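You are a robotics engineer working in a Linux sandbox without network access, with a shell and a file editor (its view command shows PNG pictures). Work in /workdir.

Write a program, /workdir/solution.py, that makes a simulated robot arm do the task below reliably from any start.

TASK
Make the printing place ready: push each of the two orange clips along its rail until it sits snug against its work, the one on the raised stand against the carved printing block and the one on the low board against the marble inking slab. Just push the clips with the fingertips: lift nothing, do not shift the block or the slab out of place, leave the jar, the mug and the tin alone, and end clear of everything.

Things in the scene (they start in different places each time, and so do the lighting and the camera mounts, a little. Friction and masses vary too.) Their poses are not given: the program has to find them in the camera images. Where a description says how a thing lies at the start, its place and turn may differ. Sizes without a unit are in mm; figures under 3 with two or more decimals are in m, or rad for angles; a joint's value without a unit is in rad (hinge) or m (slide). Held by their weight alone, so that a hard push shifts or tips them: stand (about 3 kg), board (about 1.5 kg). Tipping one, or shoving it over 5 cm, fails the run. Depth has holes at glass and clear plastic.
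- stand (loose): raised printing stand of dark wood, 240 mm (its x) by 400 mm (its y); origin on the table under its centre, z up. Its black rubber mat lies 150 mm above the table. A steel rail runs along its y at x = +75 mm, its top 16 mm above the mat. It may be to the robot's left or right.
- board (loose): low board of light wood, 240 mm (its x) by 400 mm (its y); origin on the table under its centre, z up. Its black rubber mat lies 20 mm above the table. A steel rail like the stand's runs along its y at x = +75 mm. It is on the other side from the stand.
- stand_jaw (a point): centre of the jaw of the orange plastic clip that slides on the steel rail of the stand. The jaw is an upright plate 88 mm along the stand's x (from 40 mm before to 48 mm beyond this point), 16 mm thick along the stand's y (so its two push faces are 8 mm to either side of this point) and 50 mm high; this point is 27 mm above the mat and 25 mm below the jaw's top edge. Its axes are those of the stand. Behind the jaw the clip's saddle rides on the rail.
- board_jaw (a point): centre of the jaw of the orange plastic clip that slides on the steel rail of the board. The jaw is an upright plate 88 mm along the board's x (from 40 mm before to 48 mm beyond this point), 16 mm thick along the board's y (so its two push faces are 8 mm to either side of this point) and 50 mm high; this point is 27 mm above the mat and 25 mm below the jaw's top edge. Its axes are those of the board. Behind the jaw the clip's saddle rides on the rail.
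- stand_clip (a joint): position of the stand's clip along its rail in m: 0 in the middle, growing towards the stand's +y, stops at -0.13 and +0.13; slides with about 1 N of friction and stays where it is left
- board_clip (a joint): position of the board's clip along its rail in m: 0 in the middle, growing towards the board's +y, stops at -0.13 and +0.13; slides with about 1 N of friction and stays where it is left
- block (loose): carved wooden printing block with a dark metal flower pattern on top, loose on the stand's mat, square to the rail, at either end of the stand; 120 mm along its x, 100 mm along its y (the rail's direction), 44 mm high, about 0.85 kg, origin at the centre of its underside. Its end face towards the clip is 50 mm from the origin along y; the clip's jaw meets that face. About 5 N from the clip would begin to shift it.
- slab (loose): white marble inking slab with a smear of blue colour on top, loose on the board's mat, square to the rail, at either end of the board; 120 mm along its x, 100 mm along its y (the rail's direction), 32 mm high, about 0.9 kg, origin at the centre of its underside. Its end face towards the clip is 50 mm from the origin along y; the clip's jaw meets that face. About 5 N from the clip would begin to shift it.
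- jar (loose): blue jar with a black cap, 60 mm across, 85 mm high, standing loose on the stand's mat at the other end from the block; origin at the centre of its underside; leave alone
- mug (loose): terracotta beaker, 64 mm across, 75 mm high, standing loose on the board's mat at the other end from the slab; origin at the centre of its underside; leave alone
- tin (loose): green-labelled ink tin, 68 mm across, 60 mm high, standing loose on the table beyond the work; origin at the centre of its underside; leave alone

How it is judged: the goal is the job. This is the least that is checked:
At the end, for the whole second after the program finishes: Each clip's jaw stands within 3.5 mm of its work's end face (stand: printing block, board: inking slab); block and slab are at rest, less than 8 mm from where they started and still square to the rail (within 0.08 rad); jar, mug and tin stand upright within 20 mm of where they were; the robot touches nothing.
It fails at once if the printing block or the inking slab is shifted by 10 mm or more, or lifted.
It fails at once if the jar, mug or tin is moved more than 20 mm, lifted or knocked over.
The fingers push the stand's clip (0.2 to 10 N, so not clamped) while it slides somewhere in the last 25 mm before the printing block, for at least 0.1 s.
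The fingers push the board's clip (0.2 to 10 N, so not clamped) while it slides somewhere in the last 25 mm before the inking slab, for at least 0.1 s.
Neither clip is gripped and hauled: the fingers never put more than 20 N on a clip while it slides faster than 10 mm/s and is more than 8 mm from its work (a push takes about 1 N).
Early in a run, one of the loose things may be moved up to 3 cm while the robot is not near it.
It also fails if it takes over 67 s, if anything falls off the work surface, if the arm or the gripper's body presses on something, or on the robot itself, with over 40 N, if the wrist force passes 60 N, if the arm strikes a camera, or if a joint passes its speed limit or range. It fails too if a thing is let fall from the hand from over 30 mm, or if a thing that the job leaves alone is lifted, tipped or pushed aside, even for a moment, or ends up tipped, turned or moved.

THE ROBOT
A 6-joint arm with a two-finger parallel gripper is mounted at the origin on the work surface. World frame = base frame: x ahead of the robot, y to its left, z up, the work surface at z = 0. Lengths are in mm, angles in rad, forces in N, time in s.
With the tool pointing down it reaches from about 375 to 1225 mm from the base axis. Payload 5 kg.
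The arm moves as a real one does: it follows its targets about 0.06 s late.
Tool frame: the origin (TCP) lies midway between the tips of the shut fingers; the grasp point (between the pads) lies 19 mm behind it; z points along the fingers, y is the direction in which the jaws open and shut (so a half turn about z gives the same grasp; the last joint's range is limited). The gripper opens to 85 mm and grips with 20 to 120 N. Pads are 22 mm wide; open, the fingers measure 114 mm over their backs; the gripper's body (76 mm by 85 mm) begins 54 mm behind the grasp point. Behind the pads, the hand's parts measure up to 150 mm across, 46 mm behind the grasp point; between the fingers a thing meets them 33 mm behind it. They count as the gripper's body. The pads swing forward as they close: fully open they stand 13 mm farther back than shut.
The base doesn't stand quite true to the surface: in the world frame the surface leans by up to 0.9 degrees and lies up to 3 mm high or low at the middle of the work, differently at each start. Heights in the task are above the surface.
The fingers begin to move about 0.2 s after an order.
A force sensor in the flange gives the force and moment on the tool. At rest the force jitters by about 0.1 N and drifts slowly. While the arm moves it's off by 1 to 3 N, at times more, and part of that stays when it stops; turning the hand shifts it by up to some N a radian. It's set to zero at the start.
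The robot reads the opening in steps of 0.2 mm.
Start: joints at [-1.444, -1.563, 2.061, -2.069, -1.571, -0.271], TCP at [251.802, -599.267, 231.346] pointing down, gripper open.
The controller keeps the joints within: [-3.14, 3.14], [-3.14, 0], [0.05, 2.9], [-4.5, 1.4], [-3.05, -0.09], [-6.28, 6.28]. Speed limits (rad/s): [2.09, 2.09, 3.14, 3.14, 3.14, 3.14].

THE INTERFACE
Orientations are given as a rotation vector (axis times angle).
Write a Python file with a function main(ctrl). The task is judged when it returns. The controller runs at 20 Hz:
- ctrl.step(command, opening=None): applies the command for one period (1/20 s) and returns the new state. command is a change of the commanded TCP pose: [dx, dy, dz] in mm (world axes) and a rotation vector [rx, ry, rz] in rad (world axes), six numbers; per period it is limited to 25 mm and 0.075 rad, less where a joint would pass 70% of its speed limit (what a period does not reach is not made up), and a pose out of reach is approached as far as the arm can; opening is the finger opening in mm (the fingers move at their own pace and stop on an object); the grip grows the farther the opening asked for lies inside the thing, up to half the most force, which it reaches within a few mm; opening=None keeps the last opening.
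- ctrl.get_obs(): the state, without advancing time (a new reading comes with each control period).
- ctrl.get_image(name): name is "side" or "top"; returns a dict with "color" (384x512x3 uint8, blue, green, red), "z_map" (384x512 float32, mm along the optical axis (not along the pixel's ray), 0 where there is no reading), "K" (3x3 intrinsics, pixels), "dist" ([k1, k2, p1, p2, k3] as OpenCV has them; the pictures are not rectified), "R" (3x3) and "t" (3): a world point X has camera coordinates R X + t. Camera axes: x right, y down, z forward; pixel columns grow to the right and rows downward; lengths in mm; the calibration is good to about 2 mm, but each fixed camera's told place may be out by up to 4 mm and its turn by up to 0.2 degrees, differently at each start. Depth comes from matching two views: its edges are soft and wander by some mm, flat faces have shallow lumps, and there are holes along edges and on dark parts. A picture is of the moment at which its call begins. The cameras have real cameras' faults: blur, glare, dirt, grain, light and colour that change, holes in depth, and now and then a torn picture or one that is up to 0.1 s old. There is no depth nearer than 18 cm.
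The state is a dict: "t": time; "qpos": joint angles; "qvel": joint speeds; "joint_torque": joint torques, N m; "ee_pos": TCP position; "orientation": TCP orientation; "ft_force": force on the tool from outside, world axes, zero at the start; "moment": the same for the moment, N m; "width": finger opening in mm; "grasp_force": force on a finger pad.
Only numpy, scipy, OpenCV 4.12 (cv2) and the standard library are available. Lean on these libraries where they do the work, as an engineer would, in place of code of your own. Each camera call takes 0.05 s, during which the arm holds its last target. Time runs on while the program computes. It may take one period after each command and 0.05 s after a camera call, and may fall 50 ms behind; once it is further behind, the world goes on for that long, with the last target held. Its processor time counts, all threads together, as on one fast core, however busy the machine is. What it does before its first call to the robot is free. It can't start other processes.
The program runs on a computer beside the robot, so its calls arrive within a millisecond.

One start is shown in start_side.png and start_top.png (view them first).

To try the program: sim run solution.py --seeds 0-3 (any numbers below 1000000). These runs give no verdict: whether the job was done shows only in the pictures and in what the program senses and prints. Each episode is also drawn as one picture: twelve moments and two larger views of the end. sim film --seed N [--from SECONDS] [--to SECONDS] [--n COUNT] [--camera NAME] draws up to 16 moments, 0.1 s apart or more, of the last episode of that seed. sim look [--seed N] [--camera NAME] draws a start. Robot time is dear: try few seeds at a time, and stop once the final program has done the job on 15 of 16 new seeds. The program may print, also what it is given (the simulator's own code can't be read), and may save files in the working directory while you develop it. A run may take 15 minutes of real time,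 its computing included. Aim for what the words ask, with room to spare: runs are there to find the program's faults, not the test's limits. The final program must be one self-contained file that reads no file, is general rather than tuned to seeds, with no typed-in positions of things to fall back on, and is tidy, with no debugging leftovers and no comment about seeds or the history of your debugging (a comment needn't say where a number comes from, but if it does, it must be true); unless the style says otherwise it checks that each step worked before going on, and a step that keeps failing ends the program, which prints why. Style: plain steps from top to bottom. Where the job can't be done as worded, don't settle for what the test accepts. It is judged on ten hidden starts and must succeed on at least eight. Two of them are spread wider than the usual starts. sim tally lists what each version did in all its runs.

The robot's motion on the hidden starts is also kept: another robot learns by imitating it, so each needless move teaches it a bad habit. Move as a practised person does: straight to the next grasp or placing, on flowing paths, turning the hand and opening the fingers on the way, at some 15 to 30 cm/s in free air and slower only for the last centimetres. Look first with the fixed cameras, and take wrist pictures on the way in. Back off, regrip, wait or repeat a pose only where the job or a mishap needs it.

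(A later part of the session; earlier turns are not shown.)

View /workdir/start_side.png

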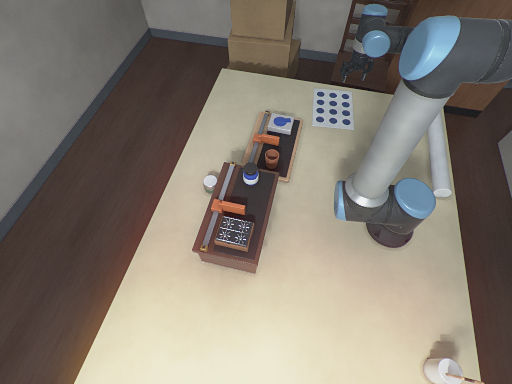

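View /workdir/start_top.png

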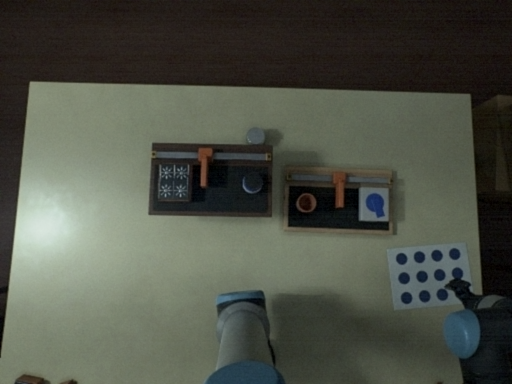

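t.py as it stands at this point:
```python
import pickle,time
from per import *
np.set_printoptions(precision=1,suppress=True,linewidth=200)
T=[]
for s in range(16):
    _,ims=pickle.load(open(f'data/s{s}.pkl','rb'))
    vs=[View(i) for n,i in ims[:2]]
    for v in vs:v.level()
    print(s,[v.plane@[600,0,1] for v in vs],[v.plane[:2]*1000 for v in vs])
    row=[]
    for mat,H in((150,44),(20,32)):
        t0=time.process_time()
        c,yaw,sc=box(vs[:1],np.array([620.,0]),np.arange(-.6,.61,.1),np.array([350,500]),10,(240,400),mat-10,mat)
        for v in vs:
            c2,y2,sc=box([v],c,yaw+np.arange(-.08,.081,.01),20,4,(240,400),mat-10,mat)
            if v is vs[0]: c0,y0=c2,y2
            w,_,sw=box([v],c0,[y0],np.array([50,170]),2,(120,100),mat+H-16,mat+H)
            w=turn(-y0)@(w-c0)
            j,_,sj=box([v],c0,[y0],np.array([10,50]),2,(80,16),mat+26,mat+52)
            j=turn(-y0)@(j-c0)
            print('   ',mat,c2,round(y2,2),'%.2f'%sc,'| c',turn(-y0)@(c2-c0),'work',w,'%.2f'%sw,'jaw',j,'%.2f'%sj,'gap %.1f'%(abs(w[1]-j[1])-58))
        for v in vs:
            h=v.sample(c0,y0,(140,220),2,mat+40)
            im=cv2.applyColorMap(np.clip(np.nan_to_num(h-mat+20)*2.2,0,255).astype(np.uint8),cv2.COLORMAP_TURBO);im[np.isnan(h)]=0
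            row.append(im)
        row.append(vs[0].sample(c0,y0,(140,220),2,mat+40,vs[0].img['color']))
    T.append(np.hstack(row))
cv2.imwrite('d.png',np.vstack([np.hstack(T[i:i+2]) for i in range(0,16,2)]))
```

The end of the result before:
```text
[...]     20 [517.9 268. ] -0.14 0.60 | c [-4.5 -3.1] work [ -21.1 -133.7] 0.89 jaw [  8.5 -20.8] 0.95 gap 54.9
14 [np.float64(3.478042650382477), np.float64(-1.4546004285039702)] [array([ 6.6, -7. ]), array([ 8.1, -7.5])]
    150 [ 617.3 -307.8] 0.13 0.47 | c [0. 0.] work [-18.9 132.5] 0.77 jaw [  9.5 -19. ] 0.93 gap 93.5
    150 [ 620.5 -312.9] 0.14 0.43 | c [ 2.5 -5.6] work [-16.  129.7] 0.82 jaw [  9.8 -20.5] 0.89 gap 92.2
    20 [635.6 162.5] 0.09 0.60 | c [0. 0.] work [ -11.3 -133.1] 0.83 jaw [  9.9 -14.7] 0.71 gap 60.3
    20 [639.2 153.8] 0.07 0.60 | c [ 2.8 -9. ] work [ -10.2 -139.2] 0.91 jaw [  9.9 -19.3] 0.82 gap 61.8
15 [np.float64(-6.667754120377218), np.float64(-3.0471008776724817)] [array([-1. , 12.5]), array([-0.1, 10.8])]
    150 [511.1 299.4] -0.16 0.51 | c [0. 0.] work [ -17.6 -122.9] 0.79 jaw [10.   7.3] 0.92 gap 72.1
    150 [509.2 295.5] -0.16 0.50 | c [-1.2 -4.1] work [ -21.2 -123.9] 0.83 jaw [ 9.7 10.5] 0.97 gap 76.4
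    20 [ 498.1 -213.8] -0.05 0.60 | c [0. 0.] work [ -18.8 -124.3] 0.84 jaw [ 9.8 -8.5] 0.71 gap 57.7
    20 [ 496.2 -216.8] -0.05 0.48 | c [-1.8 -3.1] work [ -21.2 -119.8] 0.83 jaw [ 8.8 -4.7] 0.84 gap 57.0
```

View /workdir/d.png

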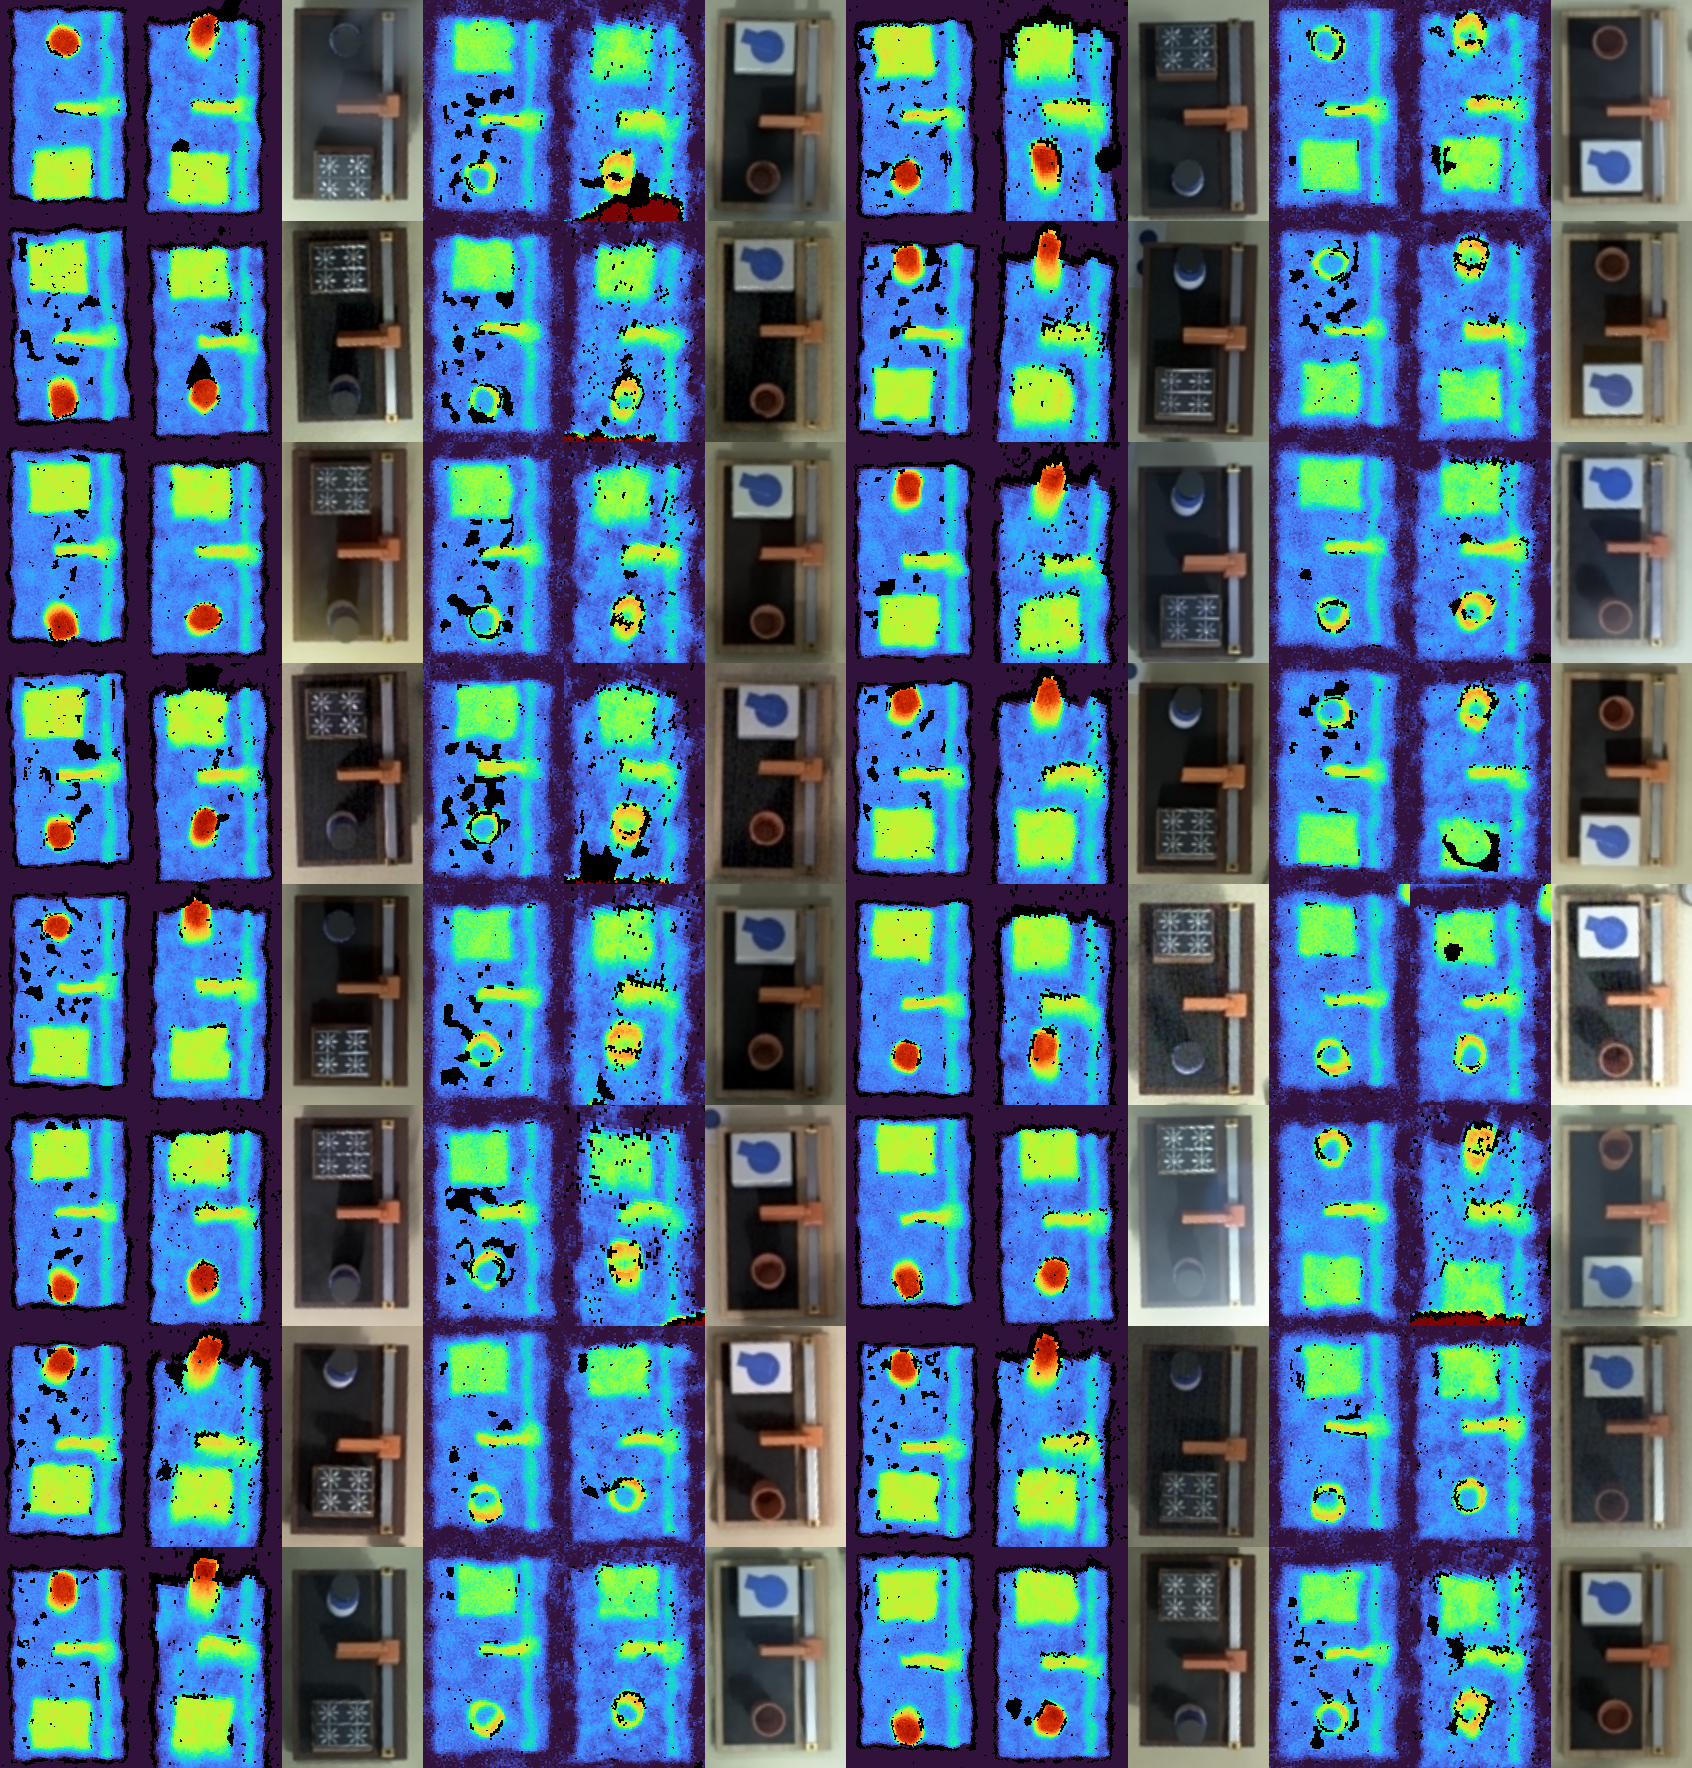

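```bash
cd /workdir; cat > solution.py <<'E'
"""Push each orange clip along its rail until it is snug against its work.

The fixed cameras' depth finds the stand, the board and the things on them.
The shut fingertips come down behind a clip's jaw, slide it along the rail and
creep the last centimetre until the wrist feels the work.
Lengths are in mm, angles in rad, forces in N, time in s.
"""
from dataclasses import dataclass

import cv2
import numpy as np
from scipy.spatial.transform import Rotation

PERIOD = 0.05
CAMERAS = ("top", "side")
UP = np.array([0.0, 0.0, 1.0])

# The things.
WORKSPACE_CENTRE = np.array([600.0, 0.0])
WORKSPACE_HALF = np.array([350.0, 650.0])
BASE_SIZE = (240, 400)
WORK_SIZE = (120, 100)
VESSEL_SIZE = (64, 64)
JAW_SIZE = (80, 16)
JAW_X = 8               # the line along which the jaw is pushed, in its base's frame
JAW_TOP = 52            # above the mat

# The hand, shut, with its opening direction along the jaw.
FINGER_HALF = 11        # half the width of the pads
KNUCKLE_HALF = 20       # half the width of the links behind the pads
PUSH_HEIGHT = 29        # fingertips above the mat
ENTRY_GAP = 18          # between fingers and jaw when coming down
HEADROOM = 40           # fingertips above the tallest thing passed over

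# The motion.
FREE_SPEED = 280
LOW_SPEED = 150
PUSH_SPEED = 70
CREEP_SPEED = 12
ACCELERATION = 700
CREEP_BEFORE = 14       # the creep begins this far before the work is expected
CREEP_BEYOND = 9        # and gives up this far beyond
SEAT_FORCE = 2.0        # rise over the sliding force that means the work is met
BUMP_FORCE = 15


class Failure(Exception):
    """A step did not work."""


@dataclass(frozen=True)
class Kind:
    """The heights that tell the stand from the board."""
    name: str
    mat: float          # above the table
    work: float         # block or slab, above the mat
    vessel: float       # jar or mug, above the mat


STAND = Kind("stand", mat=150, work=44, vessel=85)
BOARD = Kind("board", mat=20, work=32, vessel=75)


@dataclass
class Station:
    """The stand or the board, with the world xy of the things on it."""
    kind: Kind
    table: np.ndarray   # the table's plane: z = table . (x, y, 1)
    centre: np.ndarray
    yaw: float
    jaw: np.ndarray
    work: np.ndarray
    vessel: np.ndarray

    @property
    def direction(self):
        """Unit vector along the rail, towards the work."""
        along = turn(self.yaw)[:, 1]
        return along * np.sign((self.work - self.vessel) @ along)

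    @property
    def gap(self):
        """Distance from the jaw's front to the work's end face."""
        return (self.work - self.jaw) @ self.direction - (WORK_SIZE[1] + JAW_SIZE[1]) / 2

    @property
    def room(self):
        """Distance from the jaw's back to the jar or mug."""
        return (self.jaw - self.vessel) @ self.direction - (VESSEL_SIZE[1] + JAW_SIZE[1]) / 2

    def fingertips(self, travel, height=PUSH_HEIGHT):
        """The TCP position at which the fingers have slid the clip by `travel`."""
        xy = self.jaw + self.direction * (travel - JAW_SIZE[1] / 2 - FINGER_HALF)
        return np.append(xy, self.table @ [*xy, 1] + self.kind.mat + height)


def turn(yaw):
    c, s = np.cos(yaw), np.sin(yaw)
    return np.array([[c, -s], [s, c]])


# ---------------------------------------------------------------- seeing

class Camera:
    """A fixed depth camera that reads heights above the table."""

    def __init__(self, ctrl, name):
        self.ctrl, self.name = ctrl, name
        self.table = np.zeros(3)
        self.depth_scale = 1.0
        self.snap()
        self.eye = -self.image["R"].T @ self.image["t"]
        self.fit_table()
        # The depth's scale is less certain than the table's height of about zero.
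        self.depth_scale = self.eye[2] / (self.eye[2] - self.table @ [*WORKSPACE_CENTRE, 1])
        self.fit_table()

    def snap(self):
        self.image = self.ctrl.get_image(self.name)

    def fit_table(self, cell=10):
        rows, columns = self.heights(WORKSPACE_CENTRE, 0, WORKSPACE_HALF, cell, 0).shape
        corner = WORKSPACE_CENTRE - WORKSPACE_HALF
        y, x = np.mgrid[:rows, :columns] * cell + corner[::-1, None, None]
        for tolerance in (25, 8, 6):
            h = self.heights(WORKSPACE_CENTRE, 0, WORKSPACE_HALF, cell, 0)
            bare = np.abs(h) < tolerance
            terms = np.column_stack([x[bare], y[bare], np.ones(bare.sum())])
            self.table = self.table + np.linalg.lstsq(terms, h[bare], rcond=None)[0]

    def heights(self, centre, yaw, half, cell, level):
        """Height of what is seen through each cell of a level grid; NaN in holes."""
        n = (half // cell).astype(int)
        columns, rows = 2 * n + 1
        to_xy = np.eye(3)
        to_xy[:2, :2] = turn(yaw) * cell
        to_xy[:2, 2] = centre - to_xy[:2, :2] @ n
        to_camera = self.image["R"] @ np.vstack([to_xy[:2], self.table @ to_xy + level * UP])
        to_camera[:, 2] += self.image["t"]
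        u, v = cv2.initUndistortRectifyMap(self.image["K"], self.image["dist"], np.linalg.inv(to_camera),
                                           np.eye(3), (columns, rows), cv2.CV_32FC1)
        depth = cv2.remap(self.image["z_map"], u, v, cv2.INTER_NEAREST) * self.depth_scale
        a, b, c = to_camera[2]
        cell_depth = a * np.arange(columns) + b * np.arange(rows)[:, None] + c
        eye_height = self.eye[2] - self.table @ [*self.eye[:2], 1]
        return np.where(depth > 0, eye_height - (eye_height - level) * depth / cell_depth, np.nan)


def find_box(cameras, size, low, top, centre, yaws, reach, cell):
    """Place a rectangle, within `reach` of `centre`, over what stands between `low` and `top`.

    Cells seen at that height vote for it, cells seen lower vote against it, and
    hidden cells don't vote. Returns its centre, its yaw and its mean vote.
    """
    kernel = np.array(size) // (2 * cell)
    steps = np.array(reach) // cell
    scores = []
    for yaw in yaws:
        h = np.array([camera.heights(centre, yaw, (kernel + steps) * cell, cell, (low + top) / 2)
                      for camera in cameras])
        votes = np.where(h < top + 12, np.clip((h - low) / 4, -1, 1), 0).mean(axis=0)
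        scores.append(cv2.blur(votes, tuple(2 * kernel + 1))[kernel[1]:-kernel[1], kernel[0]:-kernel[0]])
    scores = np.array(scores)
    weights = np.maximum(scores - scores.max() + 4 / max(size), 0)
    k, row, column = np.nonzero(weights)
    yaw, x, y = np.average([np.array(yaws)[k], column - steps[0], row - steps[1]],
                           axis=1, weights=weights[k, row, column])
    return centre + turn(yaw) @ [x, y] * cell, yaw, scores.max()


def survey(cameras, kind, earlier=None):
    """Find the stand or the board, and the clip, work and vessel on it."""
    mat = kind.mat
    if earlier:
        centre, yaw = earlier.centre, earlier.yaw
    else:
        centre, yaw, _ = find_box(cameras[:1], BASE_SIZE, mat - 10, mat, WORKSPACE_CENTRE,
                                  np.linspace(-0.6, 0.6, 13), (320, 560), 10)
    centre, yaw, base_vote = find_box(cameras, BASE_SIZE, mat - 10, mat, centre,
                                      yaw + np.linspace(-0.12, 0.12, 9), (45, 45), 5)
    across, along = turn(yaw).T

    ends = [find_box(cameras, WORK_SIZE, mat + kind.work - 16, mat + kind.work,
                     centre - 20 * across + side * 115 * along, [yaw], (45, 55), 2) for side in (-1, 1)]
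    work, _, work_vote = max(ends, key=lambda found: found[2])
    along = along * np.sign((work - centre) @ along)
    vessel, _, vessel_vote = find_box(cameras, VESSEL_SIZE, mat + 25, mat + kind.vessel,
                                      centre - 20 * across - 125 * along, [yaw], (55, 60), 2)

    front = (work - centre) @ along - (WORK_SIZE[1] + JAW_SIZE[1]) / 2
    back = (vessel - centre) @ along + VESSEL_SIZE[1] / 2 + JAW_SIZE[1]
    jaw, _, jaw_vote = find_box(cameras, JAW_SIZE, mat + JAW_TOP / 2, mat + JAW_TOP,
                                centre + JAW_X * across + (front + back) / 2 * along,
                                [yaw], (0, max(int(front - back) // 2, 0)), 2)
    table = np.mean([camera.table for camera in cameras], axis=0)
    s = Station(kind, table, centre, yaw, jaw, work, vessel)
    s.votes = np.array([base_vote, work_vote, vessel_vote, jaw_vote])
    return s


# ---------------------------------------------------------------- moving

def rounded_path(waypoints):
    """Closely spaced points and speed caps along (point, corner radius, speed up to it) waypoints."""
    points, caps = [waypoints[0][0]], [waypoints[0][2]]
    for i in range(1, len(waypoints)):
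        corner, radius, speed = waypoints[i]
        following, _, next_speed = waypoints[min(i + 1, len(waypoints) - 1)]
        behind, ahead = points[-1] - corner, following - corner
        enter = corner + behind * min(1, radius / max(np.linalg.norm(behind), 1e-6))
        leave = corner + ahead * min(0.6, radius / max(np.linalg.norm(ahead), 1e-6))
        line = np.linspace(points[-1], enter, int(np.linalg.norm(enter - points[-1])) + 1)[1:]
        t = np.linspace(0, 1, int(np.linalg.norm(leave - enter)) + 1)[1:, None]
        points += [*line, *((1 - t) ** 2 * enter + 2 * t * (1 - t) * corner + t ** 2 * leave)]
        caps += [speed] * len(line) + list(np.linspace(speed, next_speed, len(t)))
    return np.array(points), np.array(caps, float)


def trajectory(waypoints, end_speed):
    """One position per period along the waypoints, within the speed caps and the acceleration."""
    points, speed = rounded_path(waypoints)
    lengths = np.linalg.norm(np.diff(points, axis=0), axis=1)
    tangents = np.diff(points, axis=0) / lengths[:, None]
    curvature = np.linalg.norm(np.diff(tangents, axis=0), axis=1) / lengths[1:]
    speed[1:-1] = np.minimum(speed[1:-1], np.sqrt(ACCELERATION / np.maximum(curvature, 1e-6)))
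    speed[-1] = end_speed
    gain = 2 * ACCELERATION * np.append(0, np.cumsum(lengths))
    rising = gain + np.minimum.accumulate(speed ** 2 - gain)
    falling = np.minimum.accumulate((speed ** 2 + gain)[::-1])[::-1] - gain
    speed = np.sqrt(np.maximum(np.minimum(rising, falling), 0))
    times = np.append(0, np.cumsum(2 * lengths / (speed[1:] + speed[:-1])))
    ticks = np.linspace(0, times[-1], int(np.ceil(times[-1] / PERIOD)) + 1)[1:]
    return np.column_stack([np.interp(ticks, times, axis) for axis in points.T])


class Arm:
    """Keeps the commanded pose of the hand, which points down with its fingers shut."""

    def __init__(self, ctrl):
        self.ctrl = ctrl
        self.state = ctrl.get_obs()
        self.position = np.array(self.state["ee_pos"])
        opening_axis = Rotation.from_rotvec(self.state["orientation"]).as_matrix()[:, 1]
        self.yaw = np.arctan(opening_axis[1] / opening_axis[0])
        self.speed = 0.0

    def step(self, position, yaw=None):
        yaw = self.yaw if yaw is None else yaw
        move = position - self.position
        self.state = self.ctrl.step([*move, 0, 0, yaw - self.yaw], opening=0)
        self.position, self.yaw, self.speed = position, yaw, np.linalg.norm(move) / PERIOD


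def main(ctrl):
    cameras = [Camera(ctrl, name) for name in CAMERAS]
    stations = [survey(cameras, kind) for kind in (STAND, BOARD)]
    arm = Arm(ctrl)
    stations.sort(key=lambda s: np.linalg.norm(s.jaw - arm.position[:2]))
    top = STAND.mat + STAND.vessel + HEADROOM
    previous = None
    for s in stations:
        print(s.kind.name, s.gap, s.room, s.votes)
        way = [(arm.position, 0, 0)]
        entry = s.fingertips(-ENTRY_GAP)
        if previous:
            back = arm.position - np.append(previous.direction * 8, 0)
            way += [(back, 8, PUSH_SPEED), (np.append(back[:2], top), 110, FREE_SPEED)]
            above = np.append(entry[:2], top)
        else:
            above = s.fingertips(-ENTRY_GAP, s.kind.vessel + HEADROOM)
            if above[2] > arm.position[2]:
                way += [(np.append(0.65 * arm.position[:2] + 0.35 * above[:2], above[2]), 80, FREE_SPEED)]
        way += [(above, 80, FREE_SPEED), (entry, 12, LOW_SPEED), (s.fingertips(s.gap - CREEP_BEFORE), 0, PUSH_SPEED)]
        path = trajectory(way, CREEP_SPEED)
        n = np.argmin(np.linalg.norm(path - above, axis=1))
        y0 = arm.yaw
        for i, p in enumerate(path):
            u = min(1, (i + 1) / n)
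            arm.step(p, y0 + (s.yaw - y0) * u * u * (3 - 2 * u))
            if i in (n - 12, n - 6, n):
                for c in cameras: c.snap()
        f = []
        for travel in np.arange(s.gap - CREEP_BEFORE, s.gap + CREEP_BEYOND, CREEP_SPEED * PERIOD)[1:]:
            arm.step(s.fingertips(travel))
            f.append(-arm.state["ft_force"][:2] @ s.direction)
            if len(f) > 5 and f[-1] - np.median(f[-8:-2]) > SEAT_FORCE:
                break
        print("met at", travel - s.gap, np.round(f, 1))
        for _ in range(6): arm.step(arm.position)
        previous = s
    back = arm.position - np.append(previous.direction * 8, 0)
    for p in trajectory([(arm.position, 0, 0), (back, 8, PUSH_SPEED), (back + 90 * UP, 0, FREE_SPEED)], 0):
        arm.step(p)
E
cat > mkdev.py <<'E'
src=open('solution.py').read()
open('dev.py','w').write(src+'''

_main=main
def main(ctrl):
    import pickle
    log=[];ims=[]
    class P:
        def get_obs(s): return ctrl.get_obs()
        def step(s,c,opening=None):
            o=ctrl.step(c,opening=opening); log.append((np.array(c),o)); return o
        def get_image(s,n):
            o=ctrl.get_obs(); i=ctrl.get_image(n); ims.append((n,i,o)); return i
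    try: _main(P())
    finally:
        k=int(abs(ims[0][1]['t'][0]*1000+ims[1][1]['t'][1]*77))
        pickle.dump((log,ims),open(f'/workdir/data/c_{k}.pkl','wb')); print('KEY',k)
''')
E
cat > run.sh <<'E'
python3 mkdev.py; sim run dev.py --seeds $1 > out.txt; cat out.txt
awk '/^seed [0-9]+:/{s=$2+0} /KEY/{print "mv data/c_"$2".pkl data/r"s".pkl"}' out.txt | sh
E
cat > t.py <<'E'
import pickle,time
from solution import *
np.set_printoptions(precision=2,suppress=True,linewidth=200)
class C:
    def __init__(s,ims): s.d=dict(ims)
    def get_image(s,n): return s.d[n]
for sd in range(16):
    _,ims=pickle.load(open(f'data/s{sd}.pkl','rb'))
    t0=time.process_time();c=C(ims[:2]);cams=[Camera(c,n) for n in CAMERAS]
    st=[survey(cams,k) for k in (STAND,BOARD)];t1=time.process_time()-t0
    for s in st:
        G=[]
        for k in range(2,len(ims),2):
            c.d=dict(ims[k:k+2]);[x.snap() for x in cams]
            t0=time.process_time();r=survey(cams,s.kind,s);t2=time.process_time()-t0
            G.append([r.yaw-s.yaw,*[(getattr(r,a)-getattr(s,a))@s.direction for a in('jaw','work','vessel')]])
        print(sd,s.kind.name,s.centre,'%.3f gap %.0f room %.0f'%(s.yaw,s.gap,s.room),s.votes,np.abs(G).max(0),'%.3f %.3f'%(t1,t2))
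E
python3 t.py
```

```text
0 stand [530.53 244.8 ] -0.171 gap 80 room 98 [0.53 0.77 0.56 0.79] [0.01 1.11 0.68 0.09] 0.080 0.015
0 board [ 549.61 -201.91] 0.063 gap 91 room 76 [0.52 0.83 0.3  0.76] [0.02 0.13 0.78 1.79] 0.080 0.015
1 stand [ 534.95 -332.59] 0.153 gap 74 room 82 [0.46 0.73 0.49 0.8 ] [0.02 1.06 0.94 0.53] 0.050 0.012
1 board [553.78 173.41] -0.029 gap 52 room 97 [0.57 0.85 0.14 0.69] [0.   1.37 0.95 1.64] 0.050 0.012
2 stand [460.07 322.22] -0.140 gap 85 room 67 [0.48 0.72 0.6  0.69] [0.01 0.96 0.66 1.29] 0.057 0.012
2 board [ 495.23 -133.91] -0.141 gap 73 room 103 [0.54 0.85 0.05 0.61] [0.01 0.31 1.25 1.24] 0.057 0.012
3 stand [ 477.63 -345.01] 0.040 gap 65 room 90 [0.44 0.76 0.66 0.8 ] [0.01 1.11 1.9  1.27] 0.055 0.012
3 board [478.56 127.07] -0.117 gap 62 room 95 [0.58 0.88 0.14 0.71] [0.   1.44 0.76 1.08] 0.055 0.011
4 stand [599.68 274.45] -0.144 gap 64 room 99 [0.5  0.76 0.63 0.83] [0.01 1.04 0.83 0.8 ] 0.055 0.012
4 board [ 564.25 -213.64] -0.111 gap 66 room 100 [0.54 0.87 0.12 0.69] [0.03 4.06 1.3  1.87] 0.055 0.012
5 stand [ 554.23 -367.23] -0.092 gap 59 room 97 [0.44 0.82 0.73 0.85] [0.03 0.81 0.99 1.99] 0.055 0.012
5 board [629.47 134.71] -0.153 gap 69 room 91 [0.59 0.9  0.26 0.87] [0.01 1.42 1.3  2.02] 0.055 0.011
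6 stand [522.29 185.44] -0.039 gap 64 room 70 [0.49 0.78 0.51 0.88] [0.01 1.4  1.54 1.11] 0.055 0.012
6 board [ 566.14 -281.96] -0.066 gap 58 room 80 [0.46 0.88 0.29 0.8 ] [0.01 1.35 1.36 0.97] 0.055 0.012
7 stand [ 528.84 -286.2 ] -0.096 gap 61 room 92 [0.47 0.81 0.73 0.87] [0.01 0.94 0.65 1.91] 0.055 0.012
7 board [559.96 197.86] 0.100 gap 83 room 82 [0.59 0.76 0.14 0.76] [0.01 0.76 1.32 1.42] 0.055 0.012
8 stand [494.17 163.83] 0.089 gap 71 room 83 [0.49 0.74 0.5  0.8 ] [0.03 0.71 1.79 4.35] 0.056 0.012
8 board [ 545.47 -346.97] -0.052 gap 68 room 70 [0.53 0.89 0.43 0.91] [0.01 2.49 1.24 4.18] 0.056 0.012
9 stand [ 545.42 -190.11] 0.091 gap 77 room 70 [0.48 0.68 0.49 0.8 ] [0.02 3.07 2.04 2.33] 0.056 0.012
9 board [558.75 258.62] 0.152 gap 76 room 70 [0.57 0.75 0.12 0.64] [0.01 1.78 1.57 1.61] 0.056 0.012
10 stand [513.05 165.93] -0.125 gap 56 room 104 [0.49 0.72 0.54 0.64] [0.02 1.58 1.99 2.6 ] 0.056 0.012
10 board [ 467.85 -319.33] 0.117 gap 55 room 73 [0.49 0.87 0.3  0.78] [0.01 2.61 1.49 4.75] 0.056 0.012
11 stand [503.89 184.43] -0.156 gap 78 room 79 [0.5  0.68 0.58 0.87] [0.01 1.22 0.95 2.84] 0.055 0.012
11 board [ 505.91 -271.56] -0.123 gap 83 room 80 [0.51 0.88 0.31 0.9 ] [0.02 1.13 1.5  1.87] 0.055 0.012
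12 stand [ 603.81 -212.6 ] -0.118 gap 35 room 111 [0.45 0.81 0.7  0.93] [0.02 2.19 2.15 3.12] 0.055 0.012
12 board [595.54 303.2 ] -0.128 gap 84 room 78 [0.59 0.87 0.11 0.71] [0.02 1.57 1.45 2.79] 0.055 0.012
13 stand [ 441.84 -206.19] -0.093 gap 41 room 111 [0.47 0.78 0.64 0.81] [0.02 1.48 1.59 2.  ] 0.056 0.012
13 board [520.61 269.45] -0.150 gap 54 room 105 [0.59 0.84 0.06 0.77] [0.03 1.72 1.01 2.29] 0.056 0.012
14 stand [ 619.17 -310.49] 0.109 gap 93 room 67 [0.44 0.8  0.68 0.9 ] [0.02 0.99 1.08 4.96] 0.055 0.013
14 board [637.79 159.69] 0.083 gap 62 room 91 [0.58 0.86 0.09 0.73] [0.02 1.41 1.25 2.05] 0.055 0.012
15 stand [509.35 297.22] -0.163 gap 73 room 81 [0.49 0.78 0.54 0.79] [0.02 1.79 1.1  1.55] 0.057 0.012
15 board [ 496.84 -214.32] -0.051 gap 57 room 84 [0.52 0.81 0.18 0.72] [0.01 1.97 2.13 5.77] 0.057 0.012
```

```bash
cd /workdir; bash run.sh 0-1
cat > f.py <<'E'
import pickle,sys,numpy as np,cv2
rows=[]
for sd in sys.argv[1:]:
    log,ims=pickle.load(open(f'data/r{sd}.pkl','rb'))
    t=np.array([o['t'] for c,o in log]);F=np.array([o['ft_force'] for c,o in log]);P=np.array([o['ee_pos'] for c,o in log])
    v=np.r_[0,np.linalg.norm(np.diff(P,axis=0),axis=1)/np.diff(t)]
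    im=np.full((400,1500,3),255,np.uint8);X=t*95
    for k in range(-8,9,2): cv2.line(im,(0,200-22*k),(1500,200-22*k),(220,)*3); cv2.putText(im,str(k),(0,200-22*k),0,.4,0)
    for k in range(16): cv2.line(im,(95*k,0),(95*k,400),(220,)*3)
    for y,c in((200-22*F[:,0],(0,0,255)),(200-22*F[:,1],(0,160,0)),(200-22*F[:,2],(255,0,0)),(399-v,(0,0,0)),(399-P[:,2],(200,0,200))):
        cv2.polylines(im,[np.c_[X,y].astype(np.int32)],False,c,1,cv2.LINE_AA)
    cv2.putText(im,sd,(40,20),0,.7,0);rows.append(im)
cv2.imwrite('d.png',np.vstack(rows))
E
python3 f.py 0 1
```

View /workdir/d.png

```text
seed 0: ran (14.35 s)
  peaks (forces smoothed over 0.04 s; joint_speed as a share of its limit): {'wrist_N': 7.86, 'joint_speed': 0.25}
  printed:
    board 90.70107343413645 75.47182951744479 [0.52360589 0.83487029 0.29196697 0.76467078]
    met at 3.399999999999835 [-0.7  0.2  0.1  0.  -0.1 -0.4 -0.  -0.4 -0.1  0.2 -0.1 -0.1  0.  -0.2
     -0.5 -0.8 -0.1  0.3  0.4 -0.1 -0.3  0.  -0.1  0.1 -0.2 -0.3  0.1  0.1
      6.3]
    stand 79.76663374622538 97.68496996981938 [0.53203532 0.77128416 0.55222738 0.79460414]
    met at -0.8000000000001251 [2.  2.4 2.4 2.3 3.  2.6 2.3 2.5 2.9 2.6 2.7 2.6 2.5 2.2 2.4 2.3 2.7 3.
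     2.4 2.8 2.6 9. ]
    KEY 9237
seed 1: ran (14.25 s)
  peaks (forces smoothed over 0.04 s; joint_speed as a share of its limit): {'wrist_N': 7.7, 'joint_speed': 0.24}
  printed:
    stand 74.89727501388083 82.36474215326916 [0.46410741 0.72909973 0.48039525 0.79211482]
    met at 8.800000000000054 [0.5 0.8 0.7 1.  1.2 1.1 0.7 0.5 0.4 1.  1.  0.9 0.6 0.8 0.7 0.5 0.2 0.4
     1.  1.  0.8 0.7 0.3 0.2 0.7 1.1 0.7 1.  1.2 0.7 0.5 0.5 0.5 0.4 0.6 1.1
     0.8 6.9]
    board 52.291555417881284 97.47663086215596 [0.56430133 0.84912149 0.13985842 0.68288767]
    met at -1.9999999999999716 [1.2 1.5 2.3 1.8 1.9 2.  2.  2.1 2.  1.7 2.1 2.4 2.3 2.2 1.9 2.4 2.3 2.
     2.  8.7]
    KEY 27876
seed 0 drawn, picture: /workdir/pics/film_18_0.png
seed 1 drawn, picture: /workdir/pics/film_18_1.png
2 run
```

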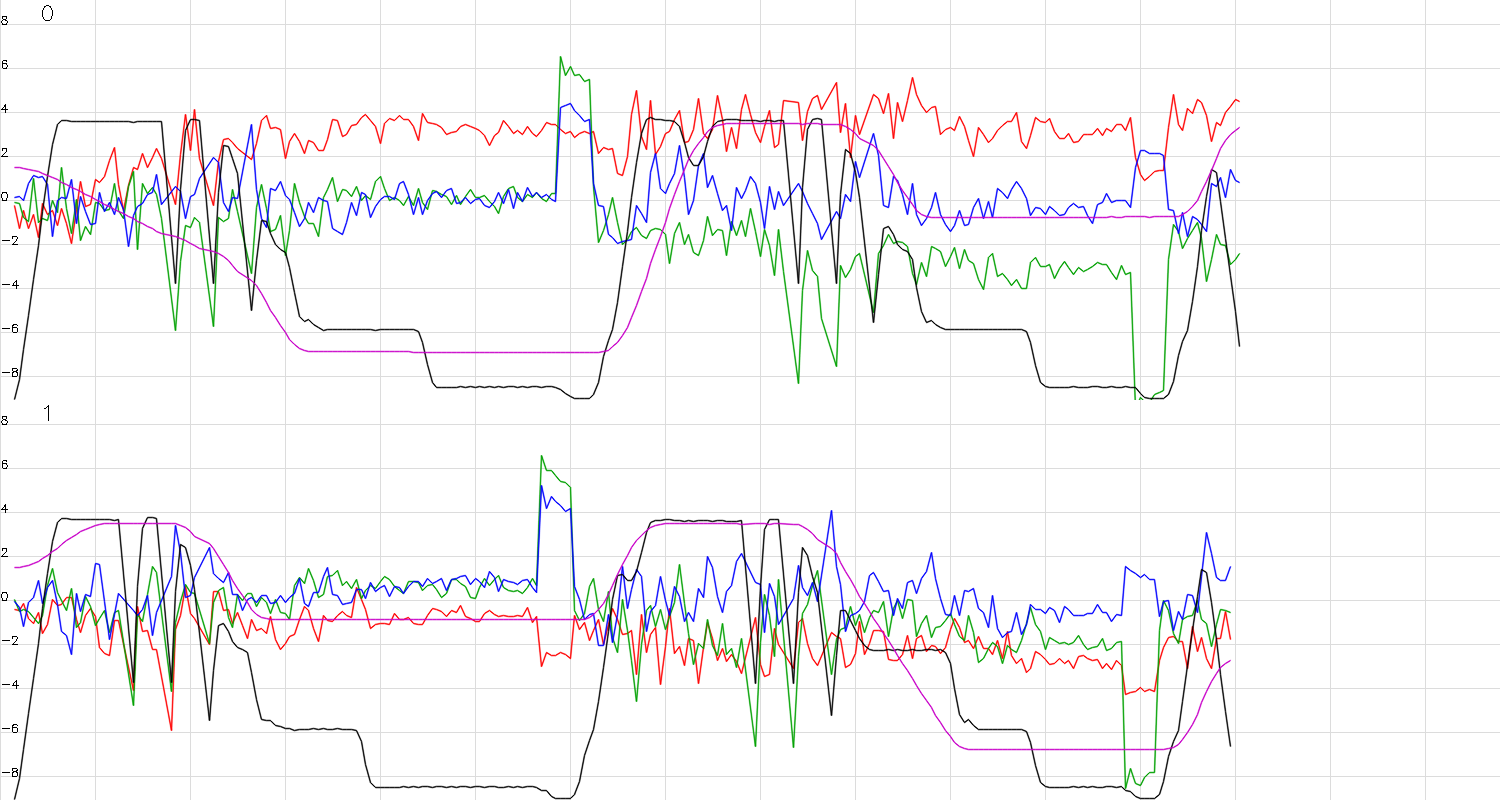

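```bash
cd /workdir; cat > t2.py <<'E'
import pickle,sys
from solution import *
np.set_printoptions(precision=2,suppress=True,linewidth=200)
class C:
    def __init__(s,ims): s.d={i[0]:i[1] for i in ims}
    def get_image(s,n): return s.d[n]
R=[]
for sd in sys.argv[1:]:
    _,ims=pickle.load(open(f'data/r{sd}.pkl','rb'))
    c=C(ims[:2]);cams=[Camera(c,n) for n in CAMERAS]
    st=[survey(cams,k) for k in (STAND,BOARD)]; st.sort(key=lambda s:s.jaw[1])
    a=[];b=[]
    for k in range(2,len(ims),2):
        c.d=C(ims[k:k+2]).d;[x.snap() for x in cams]
        s=st[int(k>=8)]; r=survey(cams,s.kind,s)
        print(sd,s.kind.name,'dist %.0f'%np.linalg.norm(ims[k][2]['ee_pos']-s.fingertips(0)),r.centre-s.centre,np.array([r.yaw-s.yaw,*[(getattr(r,a)-getattr(s,a))@s.direction for a in('jaw','work','vessel')]]),r.votes/s.votes)
        a.append(c.d['top']['color'][80:300,100:450][:,::1]);b.append(c.d['side']['color'][60:340,100:450])
    R+=[np.hstack(a),np.hstack(b)]
cv2.imwrite('d.png',np.vstack(R))
E
python3 t2.py 0 1
```

View /workdir/d.png

View /workdir/pics/film_18_0.png

```text
0 board dist 201 [-2.64 -1.27] [-0.01  0.19 -0.74  1.48] [0.94 0.77 0.73 0.93]
0 board dist 132 [-2.16 -2.25] [-0.01 -0.04 -4.33  1.31] [0.8  0.17 0.81 0.97]
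0 board dist 81 [-2.3  -0.87] [ 0.01 -0.37  0.7   5.46] [0.58 0.49 0.69 0.55]
0 stand dist 214 [-0.96 -1.6 ] [-0.01 -0.75  0.14 -1.7 ] [0.82 1.   0.74 0.97]
0 stand dist 143 [-2.18 -1.79] [-0.01 -0.63 -0.57  1.72] [0.69 0.97 0.86 0.57]
0 stand dist 88 [-1.78 -1.28] [ 0.   -1.35 -0.59 -0.23] [0.58 0.84 0.71 0.53]
1 stand dist 194 [-0.75 -1.13] [ 0.    0.24 -1.24 -0.55] [0.99 0.99 1.2  1.04]
1 stand dist 129 [-2.6  -2.73] [-0.01  1.22 -0.86  1.11] [0.94 0.55 1.13 0.92]
1 stand dist 85 [-0.79 -2.02] [ 0.01  5.04 -4.06  0.07] [0.7  0.03 1.19 0.59]
1 board dist 300 [-0.68 -2.45] [ 0.   -0.51  1.62 -6.41] [0.88 1.   1.95 1.19]
1 board dist 253 [-0.55  0.23] [ 0.01 -4.46  0.69  0.03] [0.69 1.02 1.62 0.63]
1 board dist 215 [-2.04  0.26] [-0.01 -5.88 -1.18  0.05] [0.67 0.73 1.57 0.6 ]
```

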